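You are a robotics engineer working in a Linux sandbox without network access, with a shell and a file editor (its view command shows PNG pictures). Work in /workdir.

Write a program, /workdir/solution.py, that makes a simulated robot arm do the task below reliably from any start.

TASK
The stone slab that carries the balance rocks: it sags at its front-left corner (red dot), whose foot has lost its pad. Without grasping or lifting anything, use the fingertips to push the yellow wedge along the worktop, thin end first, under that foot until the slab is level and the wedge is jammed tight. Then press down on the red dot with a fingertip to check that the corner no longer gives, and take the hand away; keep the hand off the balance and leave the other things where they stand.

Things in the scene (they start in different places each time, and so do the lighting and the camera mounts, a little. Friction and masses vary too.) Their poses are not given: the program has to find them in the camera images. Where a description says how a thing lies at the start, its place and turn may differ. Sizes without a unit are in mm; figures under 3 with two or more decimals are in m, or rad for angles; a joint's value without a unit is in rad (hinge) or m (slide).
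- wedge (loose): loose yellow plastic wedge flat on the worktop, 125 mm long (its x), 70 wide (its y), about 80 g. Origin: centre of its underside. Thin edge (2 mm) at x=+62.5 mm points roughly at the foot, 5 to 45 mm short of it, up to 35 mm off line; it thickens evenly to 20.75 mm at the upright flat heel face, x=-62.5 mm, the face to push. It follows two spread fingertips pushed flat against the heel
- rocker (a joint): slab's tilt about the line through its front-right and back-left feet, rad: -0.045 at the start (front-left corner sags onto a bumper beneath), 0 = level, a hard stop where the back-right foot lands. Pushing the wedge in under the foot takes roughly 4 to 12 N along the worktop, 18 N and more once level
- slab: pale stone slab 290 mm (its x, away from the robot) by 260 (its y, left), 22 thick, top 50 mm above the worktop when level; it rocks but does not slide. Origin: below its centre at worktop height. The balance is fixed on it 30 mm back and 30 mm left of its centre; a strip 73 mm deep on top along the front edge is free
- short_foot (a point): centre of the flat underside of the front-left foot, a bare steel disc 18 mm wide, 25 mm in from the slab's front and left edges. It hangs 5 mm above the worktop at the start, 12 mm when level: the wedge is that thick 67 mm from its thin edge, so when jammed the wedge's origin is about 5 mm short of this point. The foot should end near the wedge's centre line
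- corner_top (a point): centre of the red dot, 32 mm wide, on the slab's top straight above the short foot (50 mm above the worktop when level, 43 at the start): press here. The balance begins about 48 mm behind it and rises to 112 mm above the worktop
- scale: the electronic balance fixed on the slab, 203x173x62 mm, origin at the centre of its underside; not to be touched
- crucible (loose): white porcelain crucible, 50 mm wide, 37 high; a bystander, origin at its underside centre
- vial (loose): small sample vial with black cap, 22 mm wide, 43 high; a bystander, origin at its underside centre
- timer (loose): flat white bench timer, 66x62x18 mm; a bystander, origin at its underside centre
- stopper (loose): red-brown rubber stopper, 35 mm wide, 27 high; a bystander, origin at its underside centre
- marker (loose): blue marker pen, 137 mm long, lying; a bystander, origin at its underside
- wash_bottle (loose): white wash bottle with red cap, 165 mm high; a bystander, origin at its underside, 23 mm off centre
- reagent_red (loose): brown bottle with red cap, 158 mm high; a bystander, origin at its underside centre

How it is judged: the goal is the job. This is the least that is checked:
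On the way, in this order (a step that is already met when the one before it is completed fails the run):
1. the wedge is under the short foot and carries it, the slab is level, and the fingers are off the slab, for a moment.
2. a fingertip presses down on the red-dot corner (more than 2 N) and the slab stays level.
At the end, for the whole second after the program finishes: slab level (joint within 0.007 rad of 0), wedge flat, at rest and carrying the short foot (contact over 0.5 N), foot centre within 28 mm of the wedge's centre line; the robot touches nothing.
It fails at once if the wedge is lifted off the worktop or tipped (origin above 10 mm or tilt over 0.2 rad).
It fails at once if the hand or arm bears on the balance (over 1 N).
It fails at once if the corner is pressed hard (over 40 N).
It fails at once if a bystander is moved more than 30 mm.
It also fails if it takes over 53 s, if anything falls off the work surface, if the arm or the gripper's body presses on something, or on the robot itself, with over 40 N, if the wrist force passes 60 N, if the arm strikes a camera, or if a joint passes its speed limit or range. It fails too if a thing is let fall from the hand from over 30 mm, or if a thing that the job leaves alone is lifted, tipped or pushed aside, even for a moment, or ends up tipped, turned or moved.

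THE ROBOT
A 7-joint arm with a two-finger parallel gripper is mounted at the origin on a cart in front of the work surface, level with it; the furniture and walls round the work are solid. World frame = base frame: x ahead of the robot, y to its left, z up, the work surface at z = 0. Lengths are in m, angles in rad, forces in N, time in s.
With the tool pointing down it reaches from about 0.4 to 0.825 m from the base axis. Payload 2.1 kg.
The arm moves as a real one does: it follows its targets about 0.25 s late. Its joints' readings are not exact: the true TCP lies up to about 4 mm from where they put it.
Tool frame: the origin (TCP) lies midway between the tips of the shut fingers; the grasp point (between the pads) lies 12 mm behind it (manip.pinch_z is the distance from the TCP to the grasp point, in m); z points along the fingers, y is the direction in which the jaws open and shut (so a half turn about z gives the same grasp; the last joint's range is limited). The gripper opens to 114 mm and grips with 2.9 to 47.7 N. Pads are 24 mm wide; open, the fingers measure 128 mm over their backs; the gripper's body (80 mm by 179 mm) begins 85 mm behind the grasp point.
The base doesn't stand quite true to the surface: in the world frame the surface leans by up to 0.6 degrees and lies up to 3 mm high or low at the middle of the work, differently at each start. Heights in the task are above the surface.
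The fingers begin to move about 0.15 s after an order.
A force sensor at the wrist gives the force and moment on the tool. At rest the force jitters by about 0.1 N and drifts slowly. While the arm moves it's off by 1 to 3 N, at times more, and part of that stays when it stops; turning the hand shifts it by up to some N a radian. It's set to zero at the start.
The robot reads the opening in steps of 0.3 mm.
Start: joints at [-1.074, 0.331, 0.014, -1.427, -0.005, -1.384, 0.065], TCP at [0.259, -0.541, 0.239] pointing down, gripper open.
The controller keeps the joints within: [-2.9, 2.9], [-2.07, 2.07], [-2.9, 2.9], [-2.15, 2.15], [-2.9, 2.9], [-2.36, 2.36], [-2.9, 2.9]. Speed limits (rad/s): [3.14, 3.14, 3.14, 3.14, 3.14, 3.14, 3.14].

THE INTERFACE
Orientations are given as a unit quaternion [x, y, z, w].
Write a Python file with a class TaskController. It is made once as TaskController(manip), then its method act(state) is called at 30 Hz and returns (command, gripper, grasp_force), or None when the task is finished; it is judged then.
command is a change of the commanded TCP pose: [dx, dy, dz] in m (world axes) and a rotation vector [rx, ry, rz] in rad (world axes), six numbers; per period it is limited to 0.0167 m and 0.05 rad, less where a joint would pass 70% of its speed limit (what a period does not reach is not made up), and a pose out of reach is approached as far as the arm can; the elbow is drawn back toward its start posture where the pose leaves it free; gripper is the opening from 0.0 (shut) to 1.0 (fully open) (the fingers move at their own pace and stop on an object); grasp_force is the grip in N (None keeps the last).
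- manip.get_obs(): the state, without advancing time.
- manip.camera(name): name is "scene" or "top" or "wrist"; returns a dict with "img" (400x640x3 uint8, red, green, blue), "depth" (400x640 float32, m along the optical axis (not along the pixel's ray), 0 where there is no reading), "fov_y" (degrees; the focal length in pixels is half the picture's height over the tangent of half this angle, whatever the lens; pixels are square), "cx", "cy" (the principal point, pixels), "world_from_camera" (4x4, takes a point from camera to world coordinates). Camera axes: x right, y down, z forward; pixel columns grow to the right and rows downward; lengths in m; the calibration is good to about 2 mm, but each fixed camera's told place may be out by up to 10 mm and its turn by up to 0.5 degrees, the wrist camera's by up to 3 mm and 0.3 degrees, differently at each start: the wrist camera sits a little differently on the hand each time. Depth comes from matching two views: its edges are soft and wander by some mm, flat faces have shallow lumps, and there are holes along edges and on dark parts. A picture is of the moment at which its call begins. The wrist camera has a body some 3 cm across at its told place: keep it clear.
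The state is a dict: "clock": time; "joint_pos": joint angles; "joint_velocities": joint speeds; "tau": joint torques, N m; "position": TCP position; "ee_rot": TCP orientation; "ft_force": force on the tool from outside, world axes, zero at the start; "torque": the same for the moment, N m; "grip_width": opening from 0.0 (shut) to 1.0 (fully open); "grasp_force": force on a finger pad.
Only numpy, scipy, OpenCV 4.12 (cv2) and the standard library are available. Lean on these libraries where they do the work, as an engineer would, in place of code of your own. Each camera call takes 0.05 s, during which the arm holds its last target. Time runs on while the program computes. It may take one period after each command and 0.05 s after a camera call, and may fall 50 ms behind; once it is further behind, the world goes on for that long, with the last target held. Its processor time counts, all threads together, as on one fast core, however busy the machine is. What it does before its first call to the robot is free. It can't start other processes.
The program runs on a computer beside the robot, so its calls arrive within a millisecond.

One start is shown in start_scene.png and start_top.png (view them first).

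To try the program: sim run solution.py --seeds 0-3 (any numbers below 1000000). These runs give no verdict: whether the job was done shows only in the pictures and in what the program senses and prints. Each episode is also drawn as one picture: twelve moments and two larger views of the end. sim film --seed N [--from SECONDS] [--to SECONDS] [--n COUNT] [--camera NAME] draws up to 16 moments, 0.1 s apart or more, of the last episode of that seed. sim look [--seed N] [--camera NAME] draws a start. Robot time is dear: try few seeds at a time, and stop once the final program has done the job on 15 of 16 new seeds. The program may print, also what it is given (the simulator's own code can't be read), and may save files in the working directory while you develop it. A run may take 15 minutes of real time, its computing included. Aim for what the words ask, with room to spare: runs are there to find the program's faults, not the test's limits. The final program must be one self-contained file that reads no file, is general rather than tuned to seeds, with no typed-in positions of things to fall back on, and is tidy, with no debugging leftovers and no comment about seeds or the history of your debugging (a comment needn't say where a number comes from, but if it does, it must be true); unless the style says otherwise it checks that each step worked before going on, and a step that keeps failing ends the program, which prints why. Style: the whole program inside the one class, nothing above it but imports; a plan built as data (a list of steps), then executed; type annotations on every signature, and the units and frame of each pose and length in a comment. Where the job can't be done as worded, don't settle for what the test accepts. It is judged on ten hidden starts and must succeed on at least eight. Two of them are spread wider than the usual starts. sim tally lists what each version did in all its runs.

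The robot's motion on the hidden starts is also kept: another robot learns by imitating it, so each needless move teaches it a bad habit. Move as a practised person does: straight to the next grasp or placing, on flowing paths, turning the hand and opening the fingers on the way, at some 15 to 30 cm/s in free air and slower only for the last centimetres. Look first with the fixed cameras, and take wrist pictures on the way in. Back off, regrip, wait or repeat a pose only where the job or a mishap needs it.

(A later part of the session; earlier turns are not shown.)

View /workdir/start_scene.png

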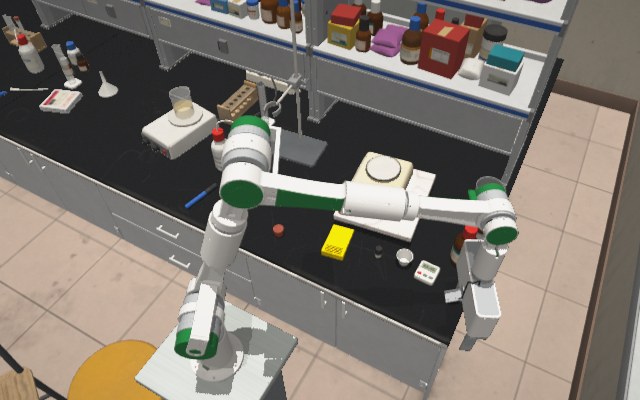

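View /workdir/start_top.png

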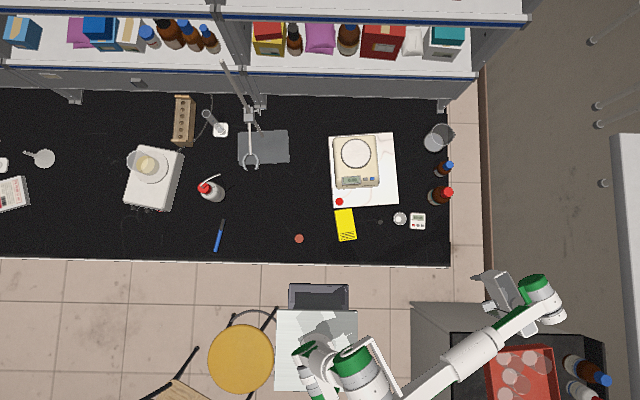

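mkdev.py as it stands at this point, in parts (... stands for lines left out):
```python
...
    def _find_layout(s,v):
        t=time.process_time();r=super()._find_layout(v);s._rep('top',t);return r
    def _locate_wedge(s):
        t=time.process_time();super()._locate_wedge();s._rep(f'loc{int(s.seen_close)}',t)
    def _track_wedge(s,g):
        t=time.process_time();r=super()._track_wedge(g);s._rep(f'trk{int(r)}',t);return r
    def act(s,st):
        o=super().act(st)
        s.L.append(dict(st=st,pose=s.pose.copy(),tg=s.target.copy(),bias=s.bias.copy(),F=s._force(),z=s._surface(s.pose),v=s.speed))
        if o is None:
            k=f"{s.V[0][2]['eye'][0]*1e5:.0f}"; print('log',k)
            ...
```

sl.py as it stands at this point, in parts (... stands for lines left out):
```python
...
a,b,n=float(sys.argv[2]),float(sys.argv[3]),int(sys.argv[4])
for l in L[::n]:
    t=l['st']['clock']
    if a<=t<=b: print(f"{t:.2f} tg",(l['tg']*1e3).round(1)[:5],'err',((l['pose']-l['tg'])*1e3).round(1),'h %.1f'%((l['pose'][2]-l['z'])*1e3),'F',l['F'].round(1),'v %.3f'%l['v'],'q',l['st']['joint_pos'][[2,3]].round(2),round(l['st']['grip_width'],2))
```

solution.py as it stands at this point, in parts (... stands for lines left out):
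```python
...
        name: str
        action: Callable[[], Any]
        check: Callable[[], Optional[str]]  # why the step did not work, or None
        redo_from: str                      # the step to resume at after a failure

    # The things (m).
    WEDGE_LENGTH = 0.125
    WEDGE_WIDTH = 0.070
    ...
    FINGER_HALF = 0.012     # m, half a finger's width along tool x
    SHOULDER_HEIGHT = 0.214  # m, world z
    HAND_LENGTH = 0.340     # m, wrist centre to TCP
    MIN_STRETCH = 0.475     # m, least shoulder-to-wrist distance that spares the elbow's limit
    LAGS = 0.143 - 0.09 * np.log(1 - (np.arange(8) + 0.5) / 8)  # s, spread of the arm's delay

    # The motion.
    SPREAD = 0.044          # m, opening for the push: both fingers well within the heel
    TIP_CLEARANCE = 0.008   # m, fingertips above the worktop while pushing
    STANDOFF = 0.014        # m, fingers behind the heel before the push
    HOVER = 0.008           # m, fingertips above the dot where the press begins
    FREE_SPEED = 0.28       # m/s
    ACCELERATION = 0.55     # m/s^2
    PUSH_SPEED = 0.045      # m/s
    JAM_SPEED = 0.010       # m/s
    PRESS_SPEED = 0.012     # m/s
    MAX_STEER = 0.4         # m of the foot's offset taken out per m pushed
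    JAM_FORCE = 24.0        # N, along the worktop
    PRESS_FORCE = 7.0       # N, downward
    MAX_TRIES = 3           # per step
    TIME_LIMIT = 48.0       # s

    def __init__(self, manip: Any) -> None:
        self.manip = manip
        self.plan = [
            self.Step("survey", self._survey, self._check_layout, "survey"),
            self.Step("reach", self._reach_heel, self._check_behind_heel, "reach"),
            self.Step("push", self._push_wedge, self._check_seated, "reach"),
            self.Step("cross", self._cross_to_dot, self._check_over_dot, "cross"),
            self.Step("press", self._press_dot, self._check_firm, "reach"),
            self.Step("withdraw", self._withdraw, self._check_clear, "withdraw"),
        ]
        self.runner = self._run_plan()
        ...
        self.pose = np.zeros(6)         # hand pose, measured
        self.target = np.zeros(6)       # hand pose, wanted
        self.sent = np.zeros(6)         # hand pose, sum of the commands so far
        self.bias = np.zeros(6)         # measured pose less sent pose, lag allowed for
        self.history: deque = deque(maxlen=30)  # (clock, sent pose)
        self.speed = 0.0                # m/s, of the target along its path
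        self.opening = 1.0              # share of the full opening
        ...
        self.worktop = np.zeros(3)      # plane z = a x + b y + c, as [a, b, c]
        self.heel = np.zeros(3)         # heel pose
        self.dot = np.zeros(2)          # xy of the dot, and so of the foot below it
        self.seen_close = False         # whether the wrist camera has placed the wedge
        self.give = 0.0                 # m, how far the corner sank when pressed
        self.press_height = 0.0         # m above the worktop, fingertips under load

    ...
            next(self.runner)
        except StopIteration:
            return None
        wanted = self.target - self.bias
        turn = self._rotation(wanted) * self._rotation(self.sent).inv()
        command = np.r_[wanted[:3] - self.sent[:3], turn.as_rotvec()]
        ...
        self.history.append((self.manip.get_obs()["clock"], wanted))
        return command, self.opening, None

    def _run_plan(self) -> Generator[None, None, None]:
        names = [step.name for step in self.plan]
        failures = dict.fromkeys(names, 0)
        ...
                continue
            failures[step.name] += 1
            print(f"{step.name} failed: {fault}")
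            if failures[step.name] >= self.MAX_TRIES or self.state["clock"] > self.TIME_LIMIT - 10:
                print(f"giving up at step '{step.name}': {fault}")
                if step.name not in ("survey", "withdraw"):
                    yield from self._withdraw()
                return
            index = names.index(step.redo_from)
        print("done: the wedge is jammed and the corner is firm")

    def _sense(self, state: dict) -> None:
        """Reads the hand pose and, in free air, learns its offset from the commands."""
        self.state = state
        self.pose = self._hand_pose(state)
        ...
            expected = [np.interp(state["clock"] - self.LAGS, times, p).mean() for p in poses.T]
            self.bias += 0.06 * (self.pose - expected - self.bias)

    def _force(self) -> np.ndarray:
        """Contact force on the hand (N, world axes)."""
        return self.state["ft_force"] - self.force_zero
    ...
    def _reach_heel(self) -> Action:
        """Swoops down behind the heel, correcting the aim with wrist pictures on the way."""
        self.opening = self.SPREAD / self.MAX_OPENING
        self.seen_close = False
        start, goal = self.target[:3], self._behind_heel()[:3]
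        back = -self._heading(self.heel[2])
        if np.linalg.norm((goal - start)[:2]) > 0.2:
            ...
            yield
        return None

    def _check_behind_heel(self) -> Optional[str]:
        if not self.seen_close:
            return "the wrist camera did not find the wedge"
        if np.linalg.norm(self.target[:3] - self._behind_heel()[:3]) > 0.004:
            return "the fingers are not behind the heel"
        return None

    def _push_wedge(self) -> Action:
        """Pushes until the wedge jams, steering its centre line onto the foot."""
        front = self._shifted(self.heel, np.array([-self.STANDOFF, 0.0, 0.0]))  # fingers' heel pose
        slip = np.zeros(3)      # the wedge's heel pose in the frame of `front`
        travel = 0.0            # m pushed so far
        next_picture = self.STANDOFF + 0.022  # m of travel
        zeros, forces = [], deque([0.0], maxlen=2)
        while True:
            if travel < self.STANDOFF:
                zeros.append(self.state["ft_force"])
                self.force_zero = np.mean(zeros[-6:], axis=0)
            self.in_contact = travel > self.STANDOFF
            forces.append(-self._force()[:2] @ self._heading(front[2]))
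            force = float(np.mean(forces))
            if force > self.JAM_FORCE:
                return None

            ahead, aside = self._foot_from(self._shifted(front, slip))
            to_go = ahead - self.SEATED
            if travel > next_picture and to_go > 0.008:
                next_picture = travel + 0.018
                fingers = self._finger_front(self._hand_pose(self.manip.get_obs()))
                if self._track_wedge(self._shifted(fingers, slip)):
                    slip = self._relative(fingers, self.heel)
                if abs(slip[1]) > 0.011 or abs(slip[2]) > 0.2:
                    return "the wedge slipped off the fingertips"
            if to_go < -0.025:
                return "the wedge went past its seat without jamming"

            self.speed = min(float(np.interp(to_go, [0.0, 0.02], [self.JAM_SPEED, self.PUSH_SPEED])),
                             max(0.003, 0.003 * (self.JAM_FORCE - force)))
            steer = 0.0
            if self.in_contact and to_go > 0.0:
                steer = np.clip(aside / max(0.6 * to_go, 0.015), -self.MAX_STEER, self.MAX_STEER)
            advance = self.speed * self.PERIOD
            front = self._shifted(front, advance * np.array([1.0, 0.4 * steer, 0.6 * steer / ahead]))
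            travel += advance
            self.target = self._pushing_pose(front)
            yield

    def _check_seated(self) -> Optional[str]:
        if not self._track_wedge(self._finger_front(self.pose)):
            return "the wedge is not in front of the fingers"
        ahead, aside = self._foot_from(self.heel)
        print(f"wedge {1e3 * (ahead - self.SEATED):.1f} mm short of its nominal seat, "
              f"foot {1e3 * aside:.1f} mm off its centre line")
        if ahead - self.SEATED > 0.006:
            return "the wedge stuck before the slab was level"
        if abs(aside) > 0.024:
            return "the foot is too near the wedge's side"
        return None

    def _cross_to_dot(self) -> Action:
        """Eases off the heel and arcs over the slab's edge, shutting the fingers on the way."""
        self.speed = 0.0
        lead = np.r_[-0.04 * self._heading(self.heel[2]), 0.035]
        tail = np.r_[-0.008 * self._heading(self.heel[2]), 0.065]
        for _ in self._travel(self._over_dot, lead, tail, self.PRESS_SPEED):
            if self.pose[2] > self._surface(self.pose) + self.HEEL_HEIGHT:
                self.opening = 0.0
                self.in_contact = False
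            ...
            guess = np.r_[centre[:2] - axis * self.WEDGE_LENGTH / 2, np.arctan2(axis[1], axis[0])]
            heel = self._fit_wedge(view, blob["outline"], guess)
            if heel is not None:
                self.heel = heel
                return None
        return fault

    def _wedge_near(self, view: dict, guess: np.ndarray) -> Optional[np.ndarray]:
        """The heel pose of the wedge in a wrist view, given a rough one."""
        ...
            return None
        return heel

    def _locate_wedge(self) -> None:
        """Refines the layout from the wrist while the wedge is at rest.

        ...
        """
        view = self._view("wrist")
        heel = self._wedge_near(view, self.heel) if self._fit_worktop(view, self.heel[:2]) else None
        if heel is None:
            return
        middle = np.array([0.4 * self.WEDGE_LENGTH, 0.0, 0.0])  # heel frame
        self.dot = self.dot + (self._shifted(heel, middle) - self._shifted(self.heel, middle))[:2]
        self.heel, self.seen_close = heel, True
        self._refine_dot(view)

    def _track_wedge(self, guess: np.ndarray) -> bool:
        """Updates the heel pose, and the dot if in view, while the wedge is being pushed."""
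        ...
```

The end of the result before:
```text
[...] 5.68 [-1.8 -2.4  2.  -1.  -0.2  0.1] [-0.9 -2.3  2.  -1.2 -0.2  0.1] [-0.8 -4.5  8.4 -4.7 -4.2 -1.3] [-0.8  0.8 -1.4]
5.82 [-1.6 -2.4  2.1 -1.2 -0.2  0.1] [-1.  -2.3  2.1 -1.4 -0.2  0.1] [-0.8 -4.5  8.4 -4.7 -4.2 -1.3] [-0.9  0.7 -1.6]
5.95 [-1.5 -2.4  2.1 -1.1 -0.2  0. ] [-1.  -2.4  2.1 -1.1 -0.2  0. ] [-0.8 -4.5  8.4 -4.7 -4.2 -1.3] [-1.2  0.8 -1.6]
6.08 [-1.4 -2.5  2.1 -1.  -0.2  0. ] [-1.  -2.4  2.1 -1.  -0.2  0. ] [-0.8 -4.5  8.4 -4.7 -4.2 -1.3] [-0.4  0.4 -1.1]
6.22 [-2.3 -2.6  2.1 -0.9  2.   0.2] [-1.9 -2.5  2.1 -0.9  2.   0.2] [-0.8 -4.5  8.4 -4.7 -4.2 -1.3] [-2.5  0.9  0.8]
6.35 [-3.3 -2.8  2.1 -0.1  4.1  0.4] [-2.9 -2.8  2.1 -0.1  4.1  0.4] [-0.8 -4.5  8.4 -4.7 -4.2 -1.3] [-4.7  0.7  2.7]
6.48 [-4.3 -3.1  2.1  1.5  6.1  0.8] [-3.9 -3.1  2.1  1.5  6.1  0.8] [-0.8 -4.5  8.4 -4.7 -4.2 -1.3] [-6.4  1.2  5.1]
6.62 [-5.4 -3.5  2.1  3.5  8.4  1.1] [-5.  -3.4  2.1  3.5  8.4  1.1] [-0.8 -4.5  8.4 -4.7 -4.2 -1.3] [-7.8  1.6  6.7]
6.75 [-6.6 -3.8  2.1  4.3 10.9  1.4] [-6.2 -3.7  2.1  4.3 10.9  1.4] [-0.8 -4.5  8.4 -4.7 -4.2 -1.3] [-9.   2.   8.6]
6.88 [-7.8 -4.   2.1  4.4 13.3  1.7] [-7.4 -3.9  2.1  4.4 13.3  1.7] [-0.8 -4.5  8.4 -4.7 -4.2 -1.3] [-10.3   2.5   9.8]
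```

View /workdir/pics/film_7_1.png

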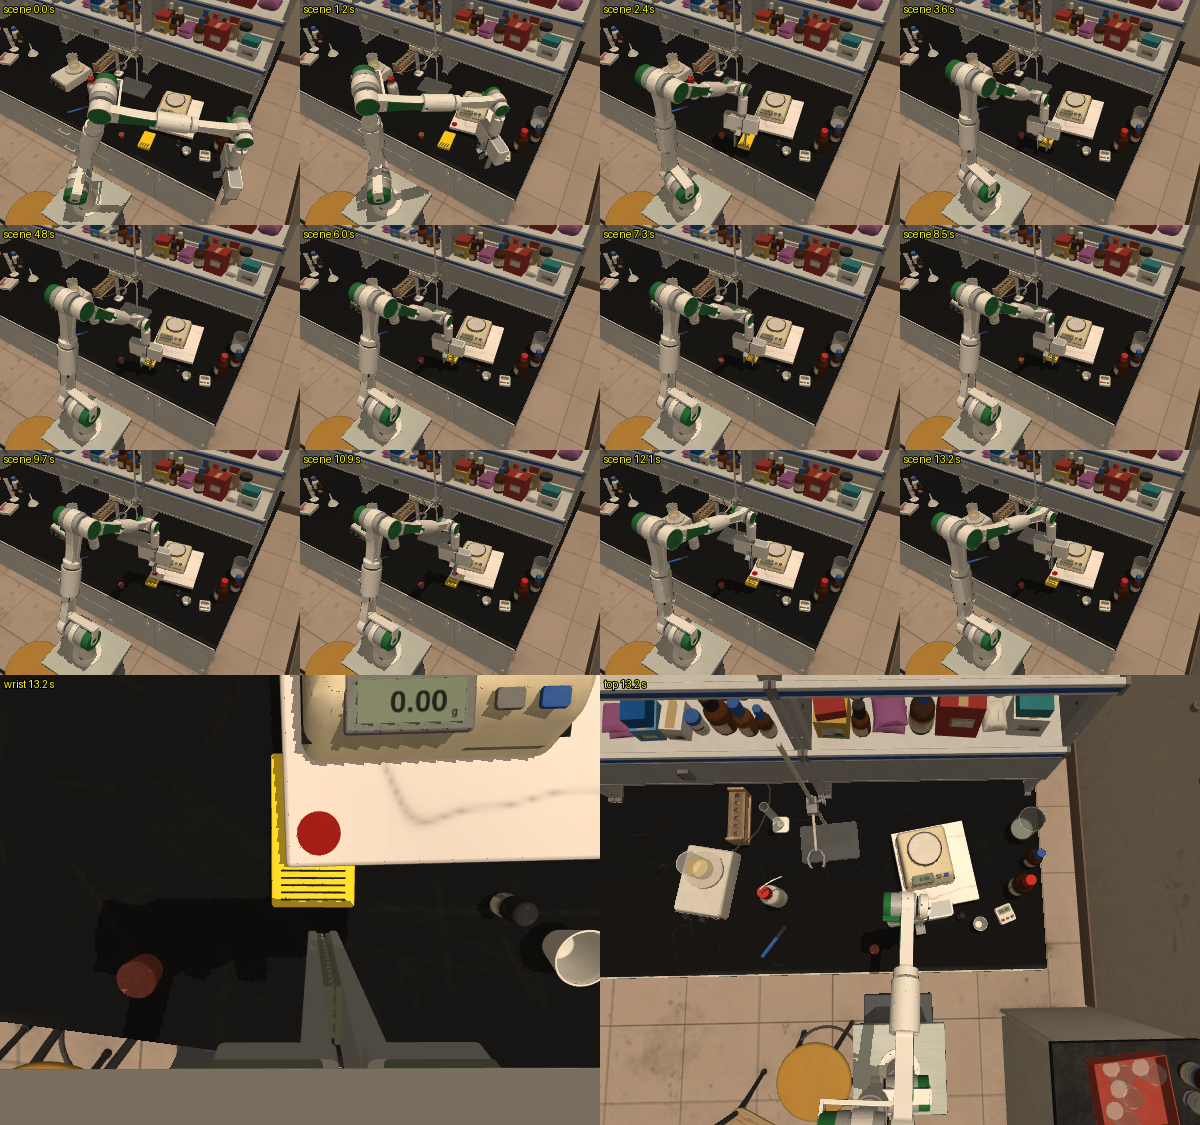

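```bash
cd /workdir; python3 - <<'E'
s=open('solution.py').read()
def rep(a,b):
    global s
    assert s.count(a)==1,a
    s=s.replace(a,b)
def block(a,b,new):
    global s
    i=s.index(a);j=s.index(b);s=s[:i]+new+s[j:]
rep('''        redo_from: str                      # the step to resume at after a failure
''','''        redo_from: str                      # the step to resume at after a failure
        back_off: bool = True               # whether to take the hand clear before that
''')
rep('MIN_STRETCH = 0.475','MIN_STRETCH = 0.485')
rep('''    LAGS = 0.143 - 0.09 * np.log(1 - (np.arange(8) + 0.5) / 8)  # s, spread of the arm's delay
''','''    MAX_SHIFT = 0.016       # m per period
    MAX_TURN = 0.048        # rad per period
    SAG = 0.00024           # m/N, how far the soft arm dips its fingertips as it pushes
    LAGS = 0.14 - 0.11 * np.log(1 - (np.arange(8) + 0.5) / 8)  # s, spread of the arm's delay
''')
rep('''    JAM_SPEED = 0.010       # m/s
    PRESS_SPEED = 0.012 ''','''    SEAT_SPEED = 0.030      # m/s
    PRESS_SPEED = 0.014 ''')
rep('''    PRESS_FORCE = 7.0 ''','''    STUCK_FORCE = 32.0      # N, the most it gets while the wedge is short of its seat
    PRESS_FORCE = 10.0''')
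rep('HOVER = 0.008','HOVER = 0.007')
rep('''    TIME_LIMIT = 48.0       # s''','''    LAST_RETRY = 36.0       # s, after which another try would overrun the time allowed''')
rep('self._check_layout, "survey")','self._check_layout, "survey", back_off=False)')
rep('self._check_clear, "withdraw")','self._check_clear, "withdraw", back_off=False)')
rep('''        self.bias = np.zeros(6)         # measured pose less sent pose, lag allowed for
''','''        self.tracking = np.zeros(4)     # free-air offset of pose from sent (xyz) and extra lag (s)
        self.doubt = np.diag([0.004, 0.004, 0.004, 0.04]) ** 2  # covariance of `tracking`
        self.deflection = np.zeros(3)   # xyz by which contact holds the TCP back
''')
block('        wanted = self.target - self.bias','    def _run_plan','''        change = self.target - np.r_[self.tracking[:3], 0.0, 0.0, 0.0] - self.sent
        change[:3] /= max(1.0, np.linalg.norm(change[:3]) / self.MAX_SHIFT)
        change[3:] /= max(1.0, np.linalg.norm(change[3:]) / self.MAX_TURN)
        turn = self._rotation(self.sent + change) * self._rotation(self.sent).inv()
        self.sent = self.sent + change
        self.history.append((self.manip.get_obs()["clock"], self.sent))
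        return np.r_[change[:3], turn.as_rotvec()], self.opening, None

''')
block('            if failures[step.name] >= self.MAX_TRIES','            index = names.index','''            if step.back_off:
                yield from self._withdraw()
            if failures[step.name] >= self.MAX_TRIES or self.state["clock"] > self.LAST_RETRY:
                print(f"giving up at step '{step.name}': {fault}")
                return
''')
block('        """Reads the hand pose and','    def _force','''        """Reads the hand pose and compares it with where the commands should have brought it.

        In free air a Kalman filter learns the arm's offset and lag from the difference; in
        contact what is left of the difference is the arm's deflection.
        """
        self.state = state
        self.pose = self._hand_pose(state)
        if not self.history:
            self.sent = np.r_[self.pose[:4], 0.0, 0.0]
            self.target = self.sent.copy()
            self.history.append((state["clock"], self.sent))
        times, poses = map(np.array, zip(*self.history))
        expected, earlier = (
            np.array([np.interp(moment - self.LAGS, times, axis).mean() for axis in poses.T[:3]])
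            for moment in (state["clock"], state["clock"] - self.PERIOD))
        model = np.c_[np.eye(3), (earlier - expected) / self.PERIOD]
        self.deflection = self.pose[:3] - expected - model @ self.tracking
        if not self.in_contact:
            self.doubt += np.diag([0.0001, 0.0001, 0.0001, 0.0]) ** 2
            gain = self.doubt @ model.T @ np.linalg.inv(model @ self.doubt @ model.T + 0.003 ** 2 * np.eye(3))
            self.tracking += gain @ self.deflection
            self.doubt -= gain @ model @ self.doubt

''')
block('        start, goal = self.target[:3], self._behind_heel()[:3]','    def _check_behind_heel','''        way = (self._behind_heel() - self.target)[:3]
        lead, tail = np.r_[0.55 * way[:2], 0.0], np.r_[0.0, 0.0, -0.7 * way[2]]
        next_look = 0.16  # m, height of the TCP above its goal
        for _ in self._travel(self._behind_heel, lead, tail, self.PUSH_SPEED):
            offset = (self.pose - self._behind_heel())[:3]
            if offset[2] < next_look and np.hypot(*offset[:2]) < 0.15:
                found = self._locate_wedge()
                self.seen_close |= found
                next_look = offset[2] - (0.075 if found else 0.02)
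            if offset[2] < 0.075 and not self.seen_close:
                return "the wrist camera did not find the wedge"
            if self.state["ft_force"][2] > 12.0:
                return "the fingers came down on something"
            yield
        return None

''')
rep('''        if not self.seen_close:
            return "the wrist camera did not find the wedge"
        if np.linalg.norm(self.target[:3] - self._behind_heel()[:3]) > 0.004:
''','''        behind, aside, turn = self._relative(self.heel, self._finger_front(self.pose))
        if behind > -0.004 or abs(aside) > 0.012 or abs(turn) > 0.15:
''')
rep('''        self.seen_close = False
        way''','''        seen = False
        way''')
rep('self.seen_close |= found','seen |= found')
rep('0.075 and not self.seen_close','0.075 and not seen')
rep('''        self.seen_close = False         # whether the wrist camera has placed the wedge
''','')
block('    def _push_wedge','    def _check_seated','''    def _push_wedge(self) -> Action:
        """Drives the wedge home, then unloads the fingers so that they cannot drag it up."""
        fault = yield from self._drive_wedge()
        clear = self._shifted(self._finger_front(self.pose), np.array([-0.010, 0.0, 0.0]))
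        goal = self._pushing_pose(np.r_[clear[:2], self.target[3]])
        third = (goal - self.target)[:3] / 3
        self.speed = 0.0
        yield from self._travel(goal.copy, third, -third, self.PUSH_SPEED)
        return fault

    def _drive_wedge(self) -> Action:
        """Pushes until the wedge jams, steering its centre line onto the foot."""
        front = self._finger_front(self.target)  # heel pose that the fingers are sent to
        slip = np.zeros(3)      # the wedge's heel pose in the frame of the fingers' front
        travel = 0.0            # m that `front` has advanced
        next_look = self.STANDOFF + 0.022  # m of travel
        free_readings: deque = deque(maxlen=6)
        force = 0.0             # N along the push, smoothed
        while True:
            self.in_contact = travel > self.STANDOFF
            if not self.in_contact:
                free_readings.append(self.state["ft_force"])
                self.force_zero = np.mean(free_readings, axis=0)
            force += 0.5 * (-self._force()[:2] @ self._heading(front[2]) - force)

            # Where the foot will lie in the heel frame once the arm has caught up.
            ahead, aside = self._foot_from(self._shifted(front + np.r_[self.deflection[:2], 0.0], slip))
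            to_go = self._foot_from(self._shifted(self._finger_front(self.pose), slip))[0] - self.SEATED
            enough = np.interp(to_go, [0.002, 0.006], [self.JAM_FORCE, self.STUCK_FORCE])
            if force > enough:
                return None
            if to_go < -0.015 or travel > 0.22:
                return "the wedge went past its seat without jamming"
            if travel > next_look and to_go > 0.008:
                next_look = travel + 0.018
                fingers = self._finger_front(self._hand_pose(self.manip.get_obs()))
                if self._track_wedge(self._shifted(fingers, slip)):
                    slip = self._relative(fingers, self.heel)
                if abs(slip[1]) > 0.012 or abs(slip[2]) > 0.2:
                    return "the wedge slipped off the fingertips"

            self.speed = min(np.interp(to_go, [0.01, 0.025], [self.SEAT_SPEED, self.PUSH_SPEED]),
                             0.01 + 0.002 * (enough - force))
            steer = 0.0
            if self.in_contact and to_go > 0.006:
                run = max(0.6 * (ahead - self.SEATED), 0.02)
                steer = np.clip(aside / run, -self.MAX_STEER, self.MAX_STEER)
            advance = self.speed * self.PERIOD
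            # The steering is shared between a sideways drift and a turn about the heel.
            front = self._shifted(front, advance * np.array([1.0, 0.4 * steer, 0.6 * steer / ahead]))
            travel += advance
            self.target = self._pushing_pose(front)
            self.target[2] += self.SAG * max(0.0, force - 1.5)
            yield

''')
block('        """Eases off the heel and arcs','            if self.pose[2] > self._surface(self.pose) + self.HEEL','''        """Arcs up from the heel and over the slab's edge, shutting the fingers on the way."""
        lead = np.r_[-0.025 * self._heading(self.heel[2]), 0.07]
        tail = np.r_[-0.010 * self._heading(self.heel[2]), 0.055]
        for _ in self._travel(self._over_dot, lead, tail, self.PRESS_SPEED):
''')
rep('''    def _locate_wedge(self) -> None:''','''    def _locate_wedge(self) -> bool:''')
rep('''        if heel is None:
            return
''','''        if heel is None:
            return False
''')
rep('''        self.heel, self.seen_close = heel, True
        self._refine_dot(view)
''','''        self.heel = heel
        self._refine_dot(view)
        return True
''')
open('solution.py','w').write(s)
m=open('mkdev.py').read()
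m=m.replace("super()._locate_wedge();s._rep(f'loc{int(s.seen_close)}',t)","r=super()._locate_wedge();s._rep(f'loc{int(r)}',t);return r").replace("bias=s.bias.copy()","bias=s.tracking.copy(),df=s.deflection.copy(),dot=s.dot.copy(),heel=s.heel.copy()")
open('mkdev.py','w').write(m)
m=open('sl.py').read().replace("'v %.3f'%l['v']","'v %.3f'%l['v'],'b',(l['bias']*1e3).round(1),'df',(l['df']*1e3).round(1)")
open('sl.py','w').write(m)
E
python3 mkdev.py; sim run dev.py --seeds 2 | tee o.txt; python3 sl.py $(grep -oP 'log \K\d+' o.txt) 1.5 10.5 3
```

```text
seed 2: ran (11.8 s)
  peaks (forces smoothed over 0.04 s; joint_speed as a share of its limit): {'wrist_N': 29.81, 'joint_speed': 0.18}
  printed:
    0.00 top heel [ 0.4246 -0.1176  0.0486] dot [ 0.5748 -0.0963] foot [151.  14.] z 3.8 [0.012 0.012] slip [-322.1  329.1 1171.3] cpu 0.005
    1.75 loc1 heel [ 0.4163 -0.1186  0.037 ] dot [ 0.5664 -0.0978] foot [150.8  15.2] z -0.4 [0.005 0.001] slip [ 28.2 109.4 130.7] cpu 0.02
    2.23 loc1 heel [ 0.417  -0.1197  0.0398] dot [ 0.5671 -0.0988] foot [150.9  14.9] z 0.1 [0.006 0.001] slip [18.7 21.1  0.8] cpu 0.018
    3.38 trk1 heel [ 0.4227 -0.1186  0.0446] dot [ 0.5671 -0.0988] foot [145.1  13.3] z 0.1 [0.006 0.001] slip [-2.1  0.1 -2.1] cpu 0.016
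    3.83 trk1 heel [ 0.4415 -0.1158  0.0671] dot [ 0.5671 -0.0988] foot [126.5   8.6] z 0.2 [0.006 0.001] slip [-2.4  0.  -1.7] cpu 0.013
    4.28 trk1 heel [ 0.4559 -0.1143  0.0906] dot [ 0.5671 -0.0988] foot [112.2   5.4] z 0.3 [0.006 0.001] slip [-2.5 -0.3 -0.7] cpu 0.014
    4.73 trk1 heel [ 0.4769 -0.1105  0.1044] dot [ 0.5673 -0.098 ] foot [91.2  3. ] z 0.4 [0.006 0.001] slip [-2.6 -0.4 -0.4] cpu 0.021
    6.98 trk1 heel [ 0.5058 -0.1071  0.1169] dot [ 0.5685 -0.0984] foot [63.3  1.4] z 0.6 [0.006 0.001] slip [-2.9 -0.2 -0.3] cpu 0.013
    wedge -3.7 mm short of its nominal seat, foot 1.4 mm off its centre line
    corner gave 0.1 mm under 13.0 N, at 49.5 mm above the worktop
    done: the wedge is jammed and the corner is firm
    log 39806
seed 2 drawn, picture: /workdir/pics/film_8_2.png
1 run
1.55 tg [ 369.1 -205.7  164.1  -34.2  145.2] err [ -19.9  -66.2   32.1 -234.   -35.1   -0.8] h 195.1 F [ 0.7  1.  -1.2] v 0.280 b [-1.7 -0.3  0.9 31. ] df [ 1.2  0.5 -0.5] q [ 0.17 -1.84] 0.39
1.65 tg [ 376.1 -183.9  148.    15.6  151.9] err [ -19.1  -63.4   37.5 -188.9  -29.2   -0.8] h 184.1 F [-0.2  0.4 -0.2] v 0.280 b [-1.6 -0.3  0.9 30.6] df [ 1.   0.3 -0.6] q [ 0.19 -1.87] 0.39
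1.75 tg [ 382.4 -164.1  129.2   43.2  155.6] err [ -18.   -59.5   44.1 -136.9  -22.9   -1.1] h 174.0 F [ 0.1 -0.9 -0.5] v 0.280 b [-1.6 -0.4  0.8 30.3] df [ 0.8  0.1 -0.4] q [ 0.21 -1.9 ] 0.39
1.90 tg [ 383.5 -147.2  105.7   41.9  173.2] err [ -9.1 -44.2  47.5 -49.7 -31.4  -1.4] h 153.8 F [-0.5  0.1  2.1] v 0.280 b [-1.5 -0.3  0.9 30.7] df [ 0.2 -1.2  1.8] q [ 0.24 -1.94] 0.39
2.00 tg [ 385.4 -134.4   81.6   39.1  180.3] err [ -6.6 -41.3  57.6 -18.3 -32.3  -2.8] h 139.8 F [-1.6  1.4 -0.1] v 0.255 b [-1.5 -0.5  1.1 30.8] df [-0.3 -1.4  1.1] q [ 0.24 -1.96] 0.39
2.10 tg [ 386.8 -126.5   59.9   37.9  183.3] err [ -4.7 -33.4  60.6  -3.8 -26.   -2.5] h 121.0 F [ 1.   0.5 -0.6] v 0.216 b [-1.5 -0.6  1.1 30.8] df [ 0.2 -0.9  0. ] q [ 0.25 -1.99] 0.39
2.20 tg [ 387.6 -122.3   41.4   37.4  184.6] err [ -3.2 -23.8  57.6   1.2 -18.8  -2.1] h 99.5 F [-0.1  1.8 -1. ] v 0.176 b [-1.4 -0.8  1.2 30.7] df [ 0.3 -1.5  0.5] q [ 0.25 -2.01] 0.39
2.35 tg [ 388.3 -120.9   26.7   38.4  183.6] err [-1.3 -9.6 40.9  2.1 -9.9 -1.3] h 67.8 F [ 0.4  1.4 -0.4] v 0.136 b [-1.4 -0.8  1.2 30.8] df [ 0.7 -0.2  1.1] q [ 0.25 -2.05] 0.39
2.45 tg [ 388.7 -120.6   16.    39.2  182.7] err [-1.  -4.6 36.2  0.9 -6.9 -1.5] h 52.3 F [-0.4  0.1 -0.2] v 0.095 b [-1.3 -0.8  1.4 31.1] df [ 0.4 -0.4  2.5] q [ 0.24 -2.06] 0.39
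2.55 tg [ 388.8 -120.7   10.1   39.6  182.4] err [-0.5 -1.7 28.3  0.9 -6.2 -1.5] h 38.6 F [-0.7 -0.1  0.6] v 0.052 b [-1.3 -0.8  1.6 31.1] df [ 0.3 -0.2  1.7] q [ 0.23 -2.07] 0.39
2.65 tg [ 393.4 -120.5   10.    39.6  168.2] err [-5.  -0.7 16.3  0.9  8.6 -1.3] h 26.4 F [ 0.2 -0.1 -0.7] v 0.045 b [-1.3 -0.8  1.8 31.1] df [-0.  -0.1  1.5] q [ 0.22 -2.08] 0.39
2.75 tg [ 398.1 -120.3    9.9   39.6  154.1] err [-9.8 -0.7  7.5 -0.1 22.8 -0.9] h 17.5 F [ 0.2  0.3 -0.6] v 0.045 b [-1.3 -0.9  1.9 30.8] df [-0.5 -0.2  0.9] q [ 0.2  -2.09] 0.39
2.85 tg [ 402.7 -120.2    9.7   39.6  140.1] err [-12.5  -1.2   2.9  -1.4  30.5  -1.5] h 12.8 F [-0.1  0.1  0.7] v 0.045 b [-1.4 -0.9  2.  30.5] df [-0.8 -0.7  0.2] q [ 0.19 -2.09] 0.39
2.95 tg [ 407.4 -119.7    9.6   43.2  126.6] err [-14.   -1.6   0.6  -5.5  34.1  -1. ] h 10.2 F [ 0.2 -0.8  1.1] v 0.045 b [-1.5 -1.   2.  30.4] df [-1.4 -0.6 -0.5] q [ 0.18 -2.09] 0.39
3.05 tg [ 412.  -119.     9.5   48.5  113.4] err [-15.4  -1.9  -0.9 -10.7  36.4  -0.4] h 8.6 F [ 0.4 -1.1  1.1] v 0.045 b [-1.5 -1.   2.  30.4] df [-2.5 -0.5 -1.3] q [ 0.17 -2.09] 0.39
3.15 tg [ 416.6 -118.3    9.3   53.5  100.2] err [-16.6  -2.   -1.8 -13.6  38.3   0.1] h 7.6 F [ 0.9 -0.6  1.2] v 0.045 b [-1.5 -1.   2.  30.4] df [-3.8 -0.3 -2.2] q [ 0.17 -2.09] 0.39
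3.25 tg [ 421.3 -117.7    9.2   58.4   87. ] err [-16.5  -2.1  -2.  -14.8  38.    0.2] h 7.2 F [-0.1 -0.6  0.9] v 0.045 b [-1.5 -1.   2.  30.4] df [-3.7 -0.4 -2.3] q [ 0.16 -2.08] 0.39
3.35 tg [ 425.9 -117.     9.1   63.3   73.9] err [-16.1  -2.3  -1.9 -18.7  37.5  -0.1] h 7.2 F [ 0.8 -1.1  1.3] v 0.045 b [-1.5 -1.   2.  30.4] df [-3.3 -0.5 -2.2] q [ 0.15 -2.08] 0.39
3.50 tg [ 430.5 -116.4    8.9   68.3   60.8] err [-13.1  -2.1  -1.7 -15.   30.   -0.1] h 7.2 F [ 0.2 -0.3  1. ] v 0.045 b [-1.5 -1.   2.  30.4] df [-2.7 -0.6 -2. ] q [ 0.14 -2.08] 0.39
3.60 tg [ 435.1 -115.7    8.8   73.2   47.7] err [-13.8  -2.3  -1.6 -15.4  32.2  -0. ] h 7.2 F [-0.  -0.5  1.1] v 0.045 b [-1.5 -1.   2.  30.4] df [-2.7 -0.6 -1.9] q [ 0.14 -2.08] 0.39
3.70 tg [ 439.7 -115.     8.7   78.    34.7] err [-14.4  -2.4  -1.5 -15.7  33.8  -0. ] h 7.1 F [ 0.2 -1.   1. ] v 0.045 b [-1.5 -1.   2.  30.4] df [-2.3 -0.6 -1.8] q [ 0.13 -2.08] 0.39
3.80 tg [ 444.4 -114.3    8.5   82.8   21.7] err [-14.6  -2.5  -1.5 -15.7  34.5   0. ] h 7.0 F [0.3 0.1 1.5] v 0.045 b [-1.5 -1.   2.  30.4] df [-2.1 -0.6 -1.8] q [ 0.12 -2.07] 0.39
3.95 tg [ 449.  -113.6    8.4   87.5    8.7] err [-12.5  -2.2  -1.5 -13.1  28.7   0.1] h 6.8 F [ 0.8 -0.1  1. ] v 0.045 b [-1.5 -1.   2.  30.4] df [-2.1 -0.6 -1.8] q [ 0.12 -2.07] 0.39
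4.05 tg [ 453.6 -112.9    8.3   92.1    0. ] err [-13.4  -2.3  -1.5 -13.7  27.1   0.1] h 6.6 F [ 1.2 -1.   0.2] v 0.045 b [-1.5 -1.   2.  30.4] df [-2.4 -0.6 -1.8] q [ 0.11 -2.07] 0.39
4.15 tg [ 458.  -112.3    8.4   96.4    0. ] err [-14.6  -2.4  -1.6 -14.1  18.1   0.4] h 6.5 F [-0.1 -0.6  0.7] v 0.045 b [-1.5 -1.   2.  30.4] df [-2.7 -0.6 -1.7] q [ 0.11 -2.07] 0.39
4.25 tg [ 462.5 -111.6    8.4  100.     0. ] err [-17.8  -2.8  -1.8 -14.2  16.9   1.7] h 6.4 F [-2.4 -0.1  3.5] v 0.045 b [-1.5 -1.   2.  30.4] df [-5.7 -1.  -1.8] q [ 0.1  -2.07] 0.39
4.40 tg [ 466.9 -110.8    8.6  106.     0. ] err [-14.7  -4.7  -2.1 -13.5   6.8   0.1] h 6.2 F [-2.2 -0.8  1.3] v 0.045 b [-1.5 -1.   2.  30.4] df [-4.6 -3.1 -1.9] q [ 0.1  -2.06] 0.39
4.50 tg [ 471.4 -110.1    8.6  111.4    0. ] err [-14.7  -4.3  -2.1 -22.7   3.8  -0. ] h 6.2 F [-2.5  0.1  2.3] v 0.045 b [-1.5 -1.   2.  30.4] df [-4.1 -2.5 -1.9] q [ 0.09 -2.05] 0.39
4.60 tg [ 475.8 -109.4    8.5  115.1    0. ] err [-14.3  -3.7  -1.9 -20.1   1.   -0.2] h 6.2 F [-0.9 -1.   0.6] v 0.045 b [-1.5 -1.   2.  30.4] df [-2.7 -1.8 -2. ] q [ 0.09 -2.04] 0.39
4.70 tg [ 480.3 -108.8    8.5  117.3    0. ] err [-14.3  -2.8  -1.9 -14.8   0.5   0.1] h 6.2 F [-1.2 -1.4  1. ] v 0.045 b [-1.5 -1.   2.  30.4] df [-2.3 -1.  -2. ] q [ 0.09 -2.03] 0.39
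4.85 tg [ 484.3 -108.3    8.5  118.     0. ] err [-11.2  -0.8  -1.9  -5.9  -0.5   0.9] h 6.2 F [-0.6 -0.  -0.4] v 0.038 b [-1.5 -1.   2.  30.4] df [-1.5  0.5 -1.9] q [ 0.09 -2.01] 0.39
4.95 tg [ 487.9 -107.8    8.5  118.     0. ] err [-11.5  -0.6  -1.9  -2.7   0.1   0.9] h 6.2 F [-1.4 -0.4 -0.1] v 0.035 b [-1.5 -1.   2.  30.4] df [-2.1  0.6 -1.9] q [ 0.08 -2.  ] 0.39
5.05 tg [ 491.2 -107.4    8.6  118.5    0. ] err [-11.4  -1.   -1.9   0.6  -0.    0.6] h 6.2 F [-1.6 -0.4 -0.4] v 0.032 b [-1.5 -1.   2.  30.4] df [-2.   0.1 -1.8] q [ 0.08 -2.  ] 0.39
5.15 tg [ 494.2 -107.1    8.6  119.3    0. ] err [-10.9  -1.3  -1.9   1.3  -0.1   0.4] h 6.2 F [-1.4 -1.  -0.6] v 0.030 b [-1.5 -1.   2.  30.4] df [-2.  -0.2 -1.8] q [ 0.08 -1.99] 0.39
5.25 tg [ 497.1 -106.7    8.6  119.9    0. ] err [-10.5  -1.4  -1.9   1.4  -0.1   0.3] h 6.3 F [-0.6 -0.2 -0.2] v 0.030 b [-1.5 -1.   2.  30.4] df [-2.  -0.3 -1.8] q [ 0.07 -1.98] 0.39
5.35 tg [ 500.1 -106.3    8.6  119.9    0. ] err [-10.4  -1.5  -1.8   0.2  -0.1   0.2] h 6.3 F [-0.9 -0.3 -0.6] v 0.030 b [-1.5 -1.   2.  30.4] df [-2.  -0.4 -1.8] q [ 0.07 -1.97] 0.39
5.45 tg [ 503.1 -106.     8.6  119.9    0. ] err [-10.3  -1.5  -1.8  -0.5  -0.2   0.1] h 6.3 F [-1.  -0.7 -0.5] v 0.030 b [-1.5 -1.   2.  30.4] df [-2.  -0.5 -1.7] q [ 0.07 -1.96] 0.39
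5.55 tg [ 506.1 -105.6    9.1  119.9    0. ] err [-12.2  -1.8  -2.3  -0.8   4.4   0.7] h 6.3 F [-4.4 -0.4  3.2] v 0.030 b [-1.5 -1.   2.  30.4] df [-4.  -0.9 -1.8] q [ 0.06 -1.95] 0.39
5.65 tg [ 509.  -105.2    9.8  119.9    0. ] err [-14.6  -2.3  -3.1  -1.5   9.2   1.7] h 6.3 F [-7.4  1.   6.3] v 0.030 b [-1.5 -1.   2.  30.4] df [-6.4 -1.3 -1.8] q [ 0.06 -1.95] 0.39
5.75 tg [ 512.  -104.9   10.4  119.9    0. ] err [-17.2  -2.8  -3.6  -2.3  14.4   2.6] h 6.3 F [-9.6  1.1  8.1] v 0.030 b [-1.5 -1.   2.  30.4] df [-9.  -1.8 -2.1] q [ 0.05 -1.94] 0.39
5.85 tg [ 515.  -104.5   11.   119.9    0. ] err [-19.9  -3.2  -4.2  -2.4  20.1   2.5] h 6.3 F [-12.3   0.6   9.1] v 0.030 b [-1.5 -1.   2.  30.4] df [-11.7  -2.2  -2.6] q [ 0.05 -1.94] 0.39
5.95 tg [ 518.  -104.2   11.6  119.9    0. ] err [-22.7  -3.6  -4.8  -3.2  25.5   4.2] h 6.3 F [-14.8   2.2  10.2] v 0.030 b [-1.5 -1.   2.  30.4] df [-14.4  -2.6  -3.1] q [ 0.04 -1.93] 0.39
6.05 tg [ 520.7 -103.8   12.2  119.9    0. ] err [-25.2  -4.   -5.4  -3.4  31.4   5. ] h 6.4 F [-17.5   2.2  11.8] v 0.026 b [-1.5 -1.   2.  30.4] df [-17.2  -3.1  -3.6] q [ 0.04 -1.92] 0.39
6.15 tg [ 523.  -103.6   12.8  119.9    0. ] err [-27.2  -4.3  -5.9  -3.5  37.2   5.7] h 6.4 F [-19.5   2.5  12.4] v 0.021 b [-1.5 -1.   2.  30.4] df [-19.9  -3.5  -4.2] q [ 0.04 -1.92] 0.39
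6.25 tg [ 524.8 -103.3   13.3  119.9    0. ] err [-28.8  -4.6  -6.3  -3.6  42.6   6.5] h 6.5 F [-21.5   1.7  13. ] v 0.017 b [-1.5 -1.   2.  30.4] df [-22.6  -3.8  -4.8] q [ 0.03 -1.91] 0.39
6.35 tg [ 526.2 -103.2   13.8  119.9    0. ] err [-30.1  -4.8  -6.8  -3.9  47.5   7.2] h 6.5 F [-23.4   2.5  13.5] v 0.013 b [-1.5 -1.   2.  30.4] df [-25.   -4.2  -5.3] q [ 0.03 -1.91] 0.39
6.45 tg [ 527.3 -103.    14.1  119.9    0. ] err [-31.1  -4.9  -7.1  -4.2  51.6   7.8] h 6.5 F [-24.8   1.9  13.9] v 0.010 b [-1.5 -1.   2.  30.4] df [-27.   -4.4  -5.8] q [ 0.03 -1.9 ] 0.39
6.55 tg [ 523.7 -103.6   13.6  119.9    0. ] err [-27.4  -4.4  -6.6  -4.6  55.    8.3] h 6.6 F [-25.9   2.   13.4] v 0.055 b [-1.5 -1.   2.  30.4] df [-28.7  -4.6  -6.3] q [ 0.03 -1.9 ] 0.39
6.65 tg [ 514.8 -104.9   12.4  119.9    0. ] err [-18.4  -3.   -5.3  -4.9  56.7   8.6] h 6.6 F [-26.6   2.   13.4] v 0.110 b [-1.5 -1.   2.  30.4] df [-29.9  -4.8  -6.7] q [ 0.02 -1.9 ] 0.39
6.75 tg [ 501.6 -106.9   10.6  119.9    0. ] err [-5.3 -1.1 -3.5 -4.9 55.7  9.1] h 6.6 F [-25.3   2.6  11.5] v 0.130 b [-1.5 -1.   2.  30.4] df [-28.8  -4.6  -6.7] q [ 0.02 -1.9 ] 0.39
6.85 tg [ 491.6 -108.4    9.2  119.9    0. ] err [ 4.8  0.4 -2.2 -4.8 44.9  8.5] h 6.5 F [-19.7   2.9  11.3] v 0.089 b [-1.5 -1.   2.  30.4] df [-23.3  -3.8  -6.1] q [ 0.02 -1.9 ] 0.39
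6.95 tg [ 487.  -109.1    8.5  119.9    0. ] err [ 9.4  1.1 -1.7 -3.6 24.9  4.5] h 6.3 F [-10.4   1.3   4.8] v 0.046 b [-1.5 -1.   2.  30.4] df [-13.6  -2.4  -4.9] q [ 0.01 -1.92] 0.39
7.10 tg [ 484.7 -109.4   16.5  119.9    0. ] err [11.7  0.9 -9.2 -1.6 -2.4 -0.5] h 6.7 F [ 0.4 -0.3  1.2] v 0.101 b [-1.5 -1.   2.  30.4] df [ 1.1 -0.6 -2.4] q [ 0.01 -1.94] 0.39
7.20 tg [ 483.  -109.5   30.1  119.7    0. ] err [ 11.2   1.5 -21.6   1.5  -9.4  -2. ] h 8.0 F [ 0.9 -0.4  0.7] v 0.156 b [-1.5 -1.   2.  30.4] df [ 4.4  0.7 -1.1] q [ 0.01 -1.95] 0.39
7.30 tg [ 486.  -109.1   49.   119.1    0. ] err [  2.4   0.3 -36.1   1.   -5.3  -1.2] h 12.5 F [ 1.  -0.5  1.1] v 0.211 b [-1.5 -1.   2.  30.4] df [ 1.9  0.3 -0.1] q [ 0.   -1.96] 0.39
7.40 tg [ 499.4 -107.3   69.6  118.2    0. ] err [-15.2  -2.1 -47.4   0.5  -2.4  -0.7] h 21.7 F [ 0.8 -0.6 -0.1] v 0.266 b [-1.5 -1.   2.  30.4] df [-0.1  0.   0.1] q [-0.   -1.96] 0.39
7.50 tg [ 520.2 -104.5   82.3  117.4    0. ] err [-39.2  -4.4 -46.3   0.1   8.5   2.2] h 35.6 F [ 0.7 -0.5  0. ] v 0.234 b [-1.8 -1.   2.  30.6] df [-4.   0.2 -0.6] q [-0.   -1.95] 0.39
7.60 tg [ 540.4 -101.9   84.9  117.     0. ] err [-50.4  -6.7 -31.6  -1.7   6.7   1.7] h 52.8 F [ 0.7 -1.1  2. ] v 0.194 b [-2.  -0.9  1.8 31.3] df [-1.8 -0.5 -1.2] q [-0.   -1.91] 0.36
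7.70 tg [555.9 -99.9  79.3 116.9   0. ] err [-50.3  -7.8 -10.1  -4.3   2.4   0.4] h 68.6 F [0.3 0.1 1. ] v 0.154 b [-2.1 -1.   1.7 31.9] df [-0.9 -1.5 -1. ] q [-0.   -1.87] 0.26
7.80 tg [564.3 -98.9  69.9 116.9   0. ] err [-39.6  -6.7   8.1  -4.6  -3.   -0.9] h 77.3 F [-0.5 -0.5  2.5] v 0.114 b [-2.1 -1.1  1.6 32. ] df [-0.2 -1.6 -1.2] q [ 0.   -1.82] 0.14
7.90 tg [567.6 -98.5  61.9 116.9   0. ] err [-25.5  -5.1  16.9  -4.5  -7.4  -1.9] h 78.1 F [-1.  -1.5  1.6] v 0.072 b [-2.1 -1.3  1.4 31.9] df [-0.4 -1.6 -1.4] q [ 0.01 -1.78] 0.03
8.00 tg [568.5 -98.4  57.9 116.9   0. ] err [-15.4  -3.3  16.   -4.1  -4.8  -1.4] h 73.1 F [ 0.7 -0.3  2.1] v 0.028 b [-2.3 -1.4  1.3 31.7] df [-2.3 -1.3 -1.3] q [ 0.01 -1.75] 0.0
8.10 tg [568.5 -98.4  56.5 116.9   0. ] err [-8.8 -1.8 10.3 -3.5 -1.7 -0.5] h 65.9 F [ 1.  -0.5  0.5] v 0.014 b [-2.6 -1.6  1.2 31.5] df [-3.  -0.8 -1.1] q [ 0.02 -1.74] 0.0
8.20 tg [568.5 -98.4  55.1 116.9   0. ] err [-5.1 -1.   6.2 -3.  -0.2 -0.1] h 60.4 F [-0.2 -0.  -0.3] v 0.014 b [-2.9 -1.6  1.1 31.2] df [-2.7 -0.5 -0.6] q [ 0.02 -1.73] 0.0
8.30 tg [568.5 -98.4  53.7 116.9   0. ] err [-2.9 -0.5  4.3 -2.6 -0.   0. ] h 57.1 F [-0.1  0.3  0.1] v 0.014 b [-3.2 -1.7  1.1 31. ] df [-1.8 -0.2 -0.4] q [ 0.02 -1.73] 0.0
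8.40 tg [568.5 -98.4  52.3 116.9   0. ] err [-1.6  0.1  3.5 -1.6 -0.2  0.1] h 54.9 F [ 0.5 -0.1 -0. ] v 0.014 b [-3.3 -1.7  1.1 30.9] df [-1.   0.2 -0.4] q [ 0.02 -1.73] 0.0
8.50 tg [568.5 -98.4  50.9 116.9   0. ] err [-0.8  0.7  3.2 -0.5 -0.2  0.1] h 53.2 F [ 0.4 -0.6 -0.2] v 0.014 b [-3.3 -1.6  1.  30.9] df [-0.4  0.7 -0.5] q [ 0.02 -1.73] 0.0
8.60 tg [568.5 -98.4  49.5 116.9   0. ] err [-0.3  0.8  3.2 -0.8 -0.5  0.2] h 51.8 F [ 0.4 -0.3 -0.4] v 0.014 b [-3.4 -1.5  1.  30.9] df [-0.1  0.7 -0.6] q [ 0.02 -1.73] 0.0
8.70 tg [568.5 -98.4  48.1 116.9   0. ] err [ 0.   0.4  3.3 -1.7 -0.9  0. ] h 50.5 F [ 0.4 -0.3  0. ] v 0.014 b [-3.4 -1.5  0.9 30.9] df [ 0.1  0.3 -0.4] q [ 0.02 -1.73] 0.0
8.80 tg [568.5 -98.4  46.7 116.9   0. ] err [ 0.3  0.1  3.9 -2.  -1.  -0. ] h 49.7 F [0.2 0.  1.5] v 0.014 b [-3.3 -1.5  0.9 31. ] df [0.3 0.  0.1] q [ 0.01 -1.73] 0.0
8.90 tg [568.5 -98.4  46.6 116.9   0. ] err [ 0.3  0.1  3.9 -1.7 -0.6 -0.1] h 49.5 F [0.3 0.7 7.4] v 0.001 b [-3.3 -1.5  0.9 31. ] df [0.3 0.1 1.3] q [ 0.01 -1.73] 0.0
9.00 tg [568.5 -98.4  46.6 116.9   0. ] err [ 0.3  0.2  3.9 -1.6 -0.  -0.1] h 49.5 F [-0.3  0.9 10.6] v -0.000 b [-3.3 -1.5  0.9 31. ] df [0.3 0.1 2.6] q [ 0.01 -1.73] 0.0
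9.10 tg [568.5 -98.4  46.6 116.9   0. ] err [ 0.3  0.1  3.8 -1.6 -0.1 -0.1] h 49.5 F [-1.   1.1 12.1] v -0.001 b [-3.3 -1.5  0.9 31. ] df [0.3 0.1 3.4] q [ 0.01 -1.73] 0.0
9.20 tg [568.5 -98.4  46.7 116.9   0. ] err [ 0.3  0.2  3.7 -1.6 -0.1 -0.1] h 49.5 F [-1.4  1.3 12.8] v -0.001 b [-3.3 -1.5  0.9 31. ] df [0.3 0.1 3.7] q [ 0.01 -1.73] 0.0
9.30 tg [568.2 -98.4  48.6 116.9   0. ] err [ 0.5  0.2  1.8 -1.6 -0.2 -0.2] h 49.5 F [-1.5  1.1 12.7] v 0.037 b [-3.3 -1.5  0.9 31. ] df [0.3 0.1 3.8] q [ 0.01 -1.73] 0.0
9.40 tg [567.1 -98.5  55.8 116.9   0. ] err [ 1.7  0.3 -5.4 -1.6 -0.3 -0.2] h 49.5 F [-1.3  1.2 12.2] v 0.092 b [-3.3 -1.5  0.9 31. ] df [0.3 0.2 3.7] q [ 0.01 -1.73] 0.0
9.50 tg [564.4 -98.8  68.4 116.9   0. ] err [  4.4   0.6 -17.9  -1.6  -0.2  -0. ] h 49.5 F [0.1 0.8 8.5] v 0.147 b [-3.3 -1.5  0.9 31. ] df [0.4 0.2 2.8] q [ 0.01 -1.73] 0.0
9.60 tg [559.1 -99.5  85.9 116.9   0. ] err [  9.2   1.1 -34.5  -1.6  -0.4   0.1] h 50.5 F [ 1.3 -1.3 -0.9] v 0.202 b [-3.3 -1.5  0.9 31. ] df [ 0.6  0.1 -0.5] q [ 0.   -1.73] 0.0
9.70 tg [ 550.4 -100.5  107.   116.9    0. ] err [ 13.3   1.9 -48.   -2.2   5.2   1.3] h 58.1 F [ 1.4 -1.2 -0.4] v 0.227 b [-3.3 -1.5  0.9 31. ] df [-2.2  0.  -1.7] q [ 0.   -1.73] 0.0
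9.80 tg [ 541.1 -101.6  124.7  116.9    0. ] err [ 18.8   2.3 -50.8  -2.3   4.3   1. ] h 73.0 F [ 0.9 -1.2 -0.9] v 0.187 b [-3.3 -1.5  0.9 31. ] df [-2.4 -0.2 -0.5] q [-0.   -1.72] 0.0
9.90 tg [ 532.6 -102.6  138.3  116.9    0. ] err [ 21.6   2.2 -45.7  -2.5   1.9   0.2] h 91.7 F [ 0.4 -0.8  0.2] v 0.147 b [-3.3 -1.5  0.9 31. ] df [-1.7 -0.5  0.3] q [-0.   -1.72] 0.0
10.00 tg [ 525.7 -103.4  148.   116.9    0. ] err [ 21.1   1.9 -37.4  -2.7   0.5  -0.3] h 109.9 F [-0.9  0.3  1.5] v 0.106 b [-3.3 -1.5  0.9 31. ] df [-1.  -0.7  0.1] q [-0.01 -1.72] 0.0
10.10 tg [ 520.9 -104.   154.2  116.9    0. ] err [ 18.9   1.3 -27.2  -2.8  -2.2  -0.9] h 126.3 F [ 0.8 -0.8 -0.3] v 0.065 b [-3.3 -1.5  0.9 31. ] df [ 0.5 -0.8  0.6] q [-0.01 -1.72] 0.0
10.20 tg [ 518.8 -104.2  156.8  116.9    0. ] err [ 14.5   0.7 -16.7  -2.7  -4.3  -1.4] h 139.3 F [-0.6 -1.2  0.3] v 0.018 b [-3.3 -1.5  0.9 31. ] df [ 1.8 -0.8  0.8] q [-0.02 -1.72] 0.0
10.30 tg [ 518.8 -104.2  156.8  116.9    0. ] err [ 7.8  0.1 -8.5 -2.7 -2.8 -0.9] h 147.6 F [ 0.9 -0.7 -0.6] v 0.018 b [-3.3 -1.5  0.9 31. ] df [ 1.3 -0.6  0. ] q [-0.02 -1.73] 0.0
10.40 tg [ 518.8 -104.2  156.8  116.9    0. ] err [ 2.4  0.  -4.  -2.6  1.4  0.2] h 152.2 F [-0.4 -0.1 -0.1] v 0.018 b [-3.3 -1.5  0.9 31. ] df [-0.1 -0.3 -0.8] q [-0.02 -1.73] 0.0
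10.50 tg [ 518.8 -104.2  156.8  116.9    0. ] err [-0.   0.  -2.1 -2.5  3.2  0.8] h 154.1 F [ 0.  -0.1  0.1] v 0.018 b [-3.3 -1.5  0.9 31. ] df [-0.8 -0.1 -1.1] q [-0.02 -1.73] 0.0
```

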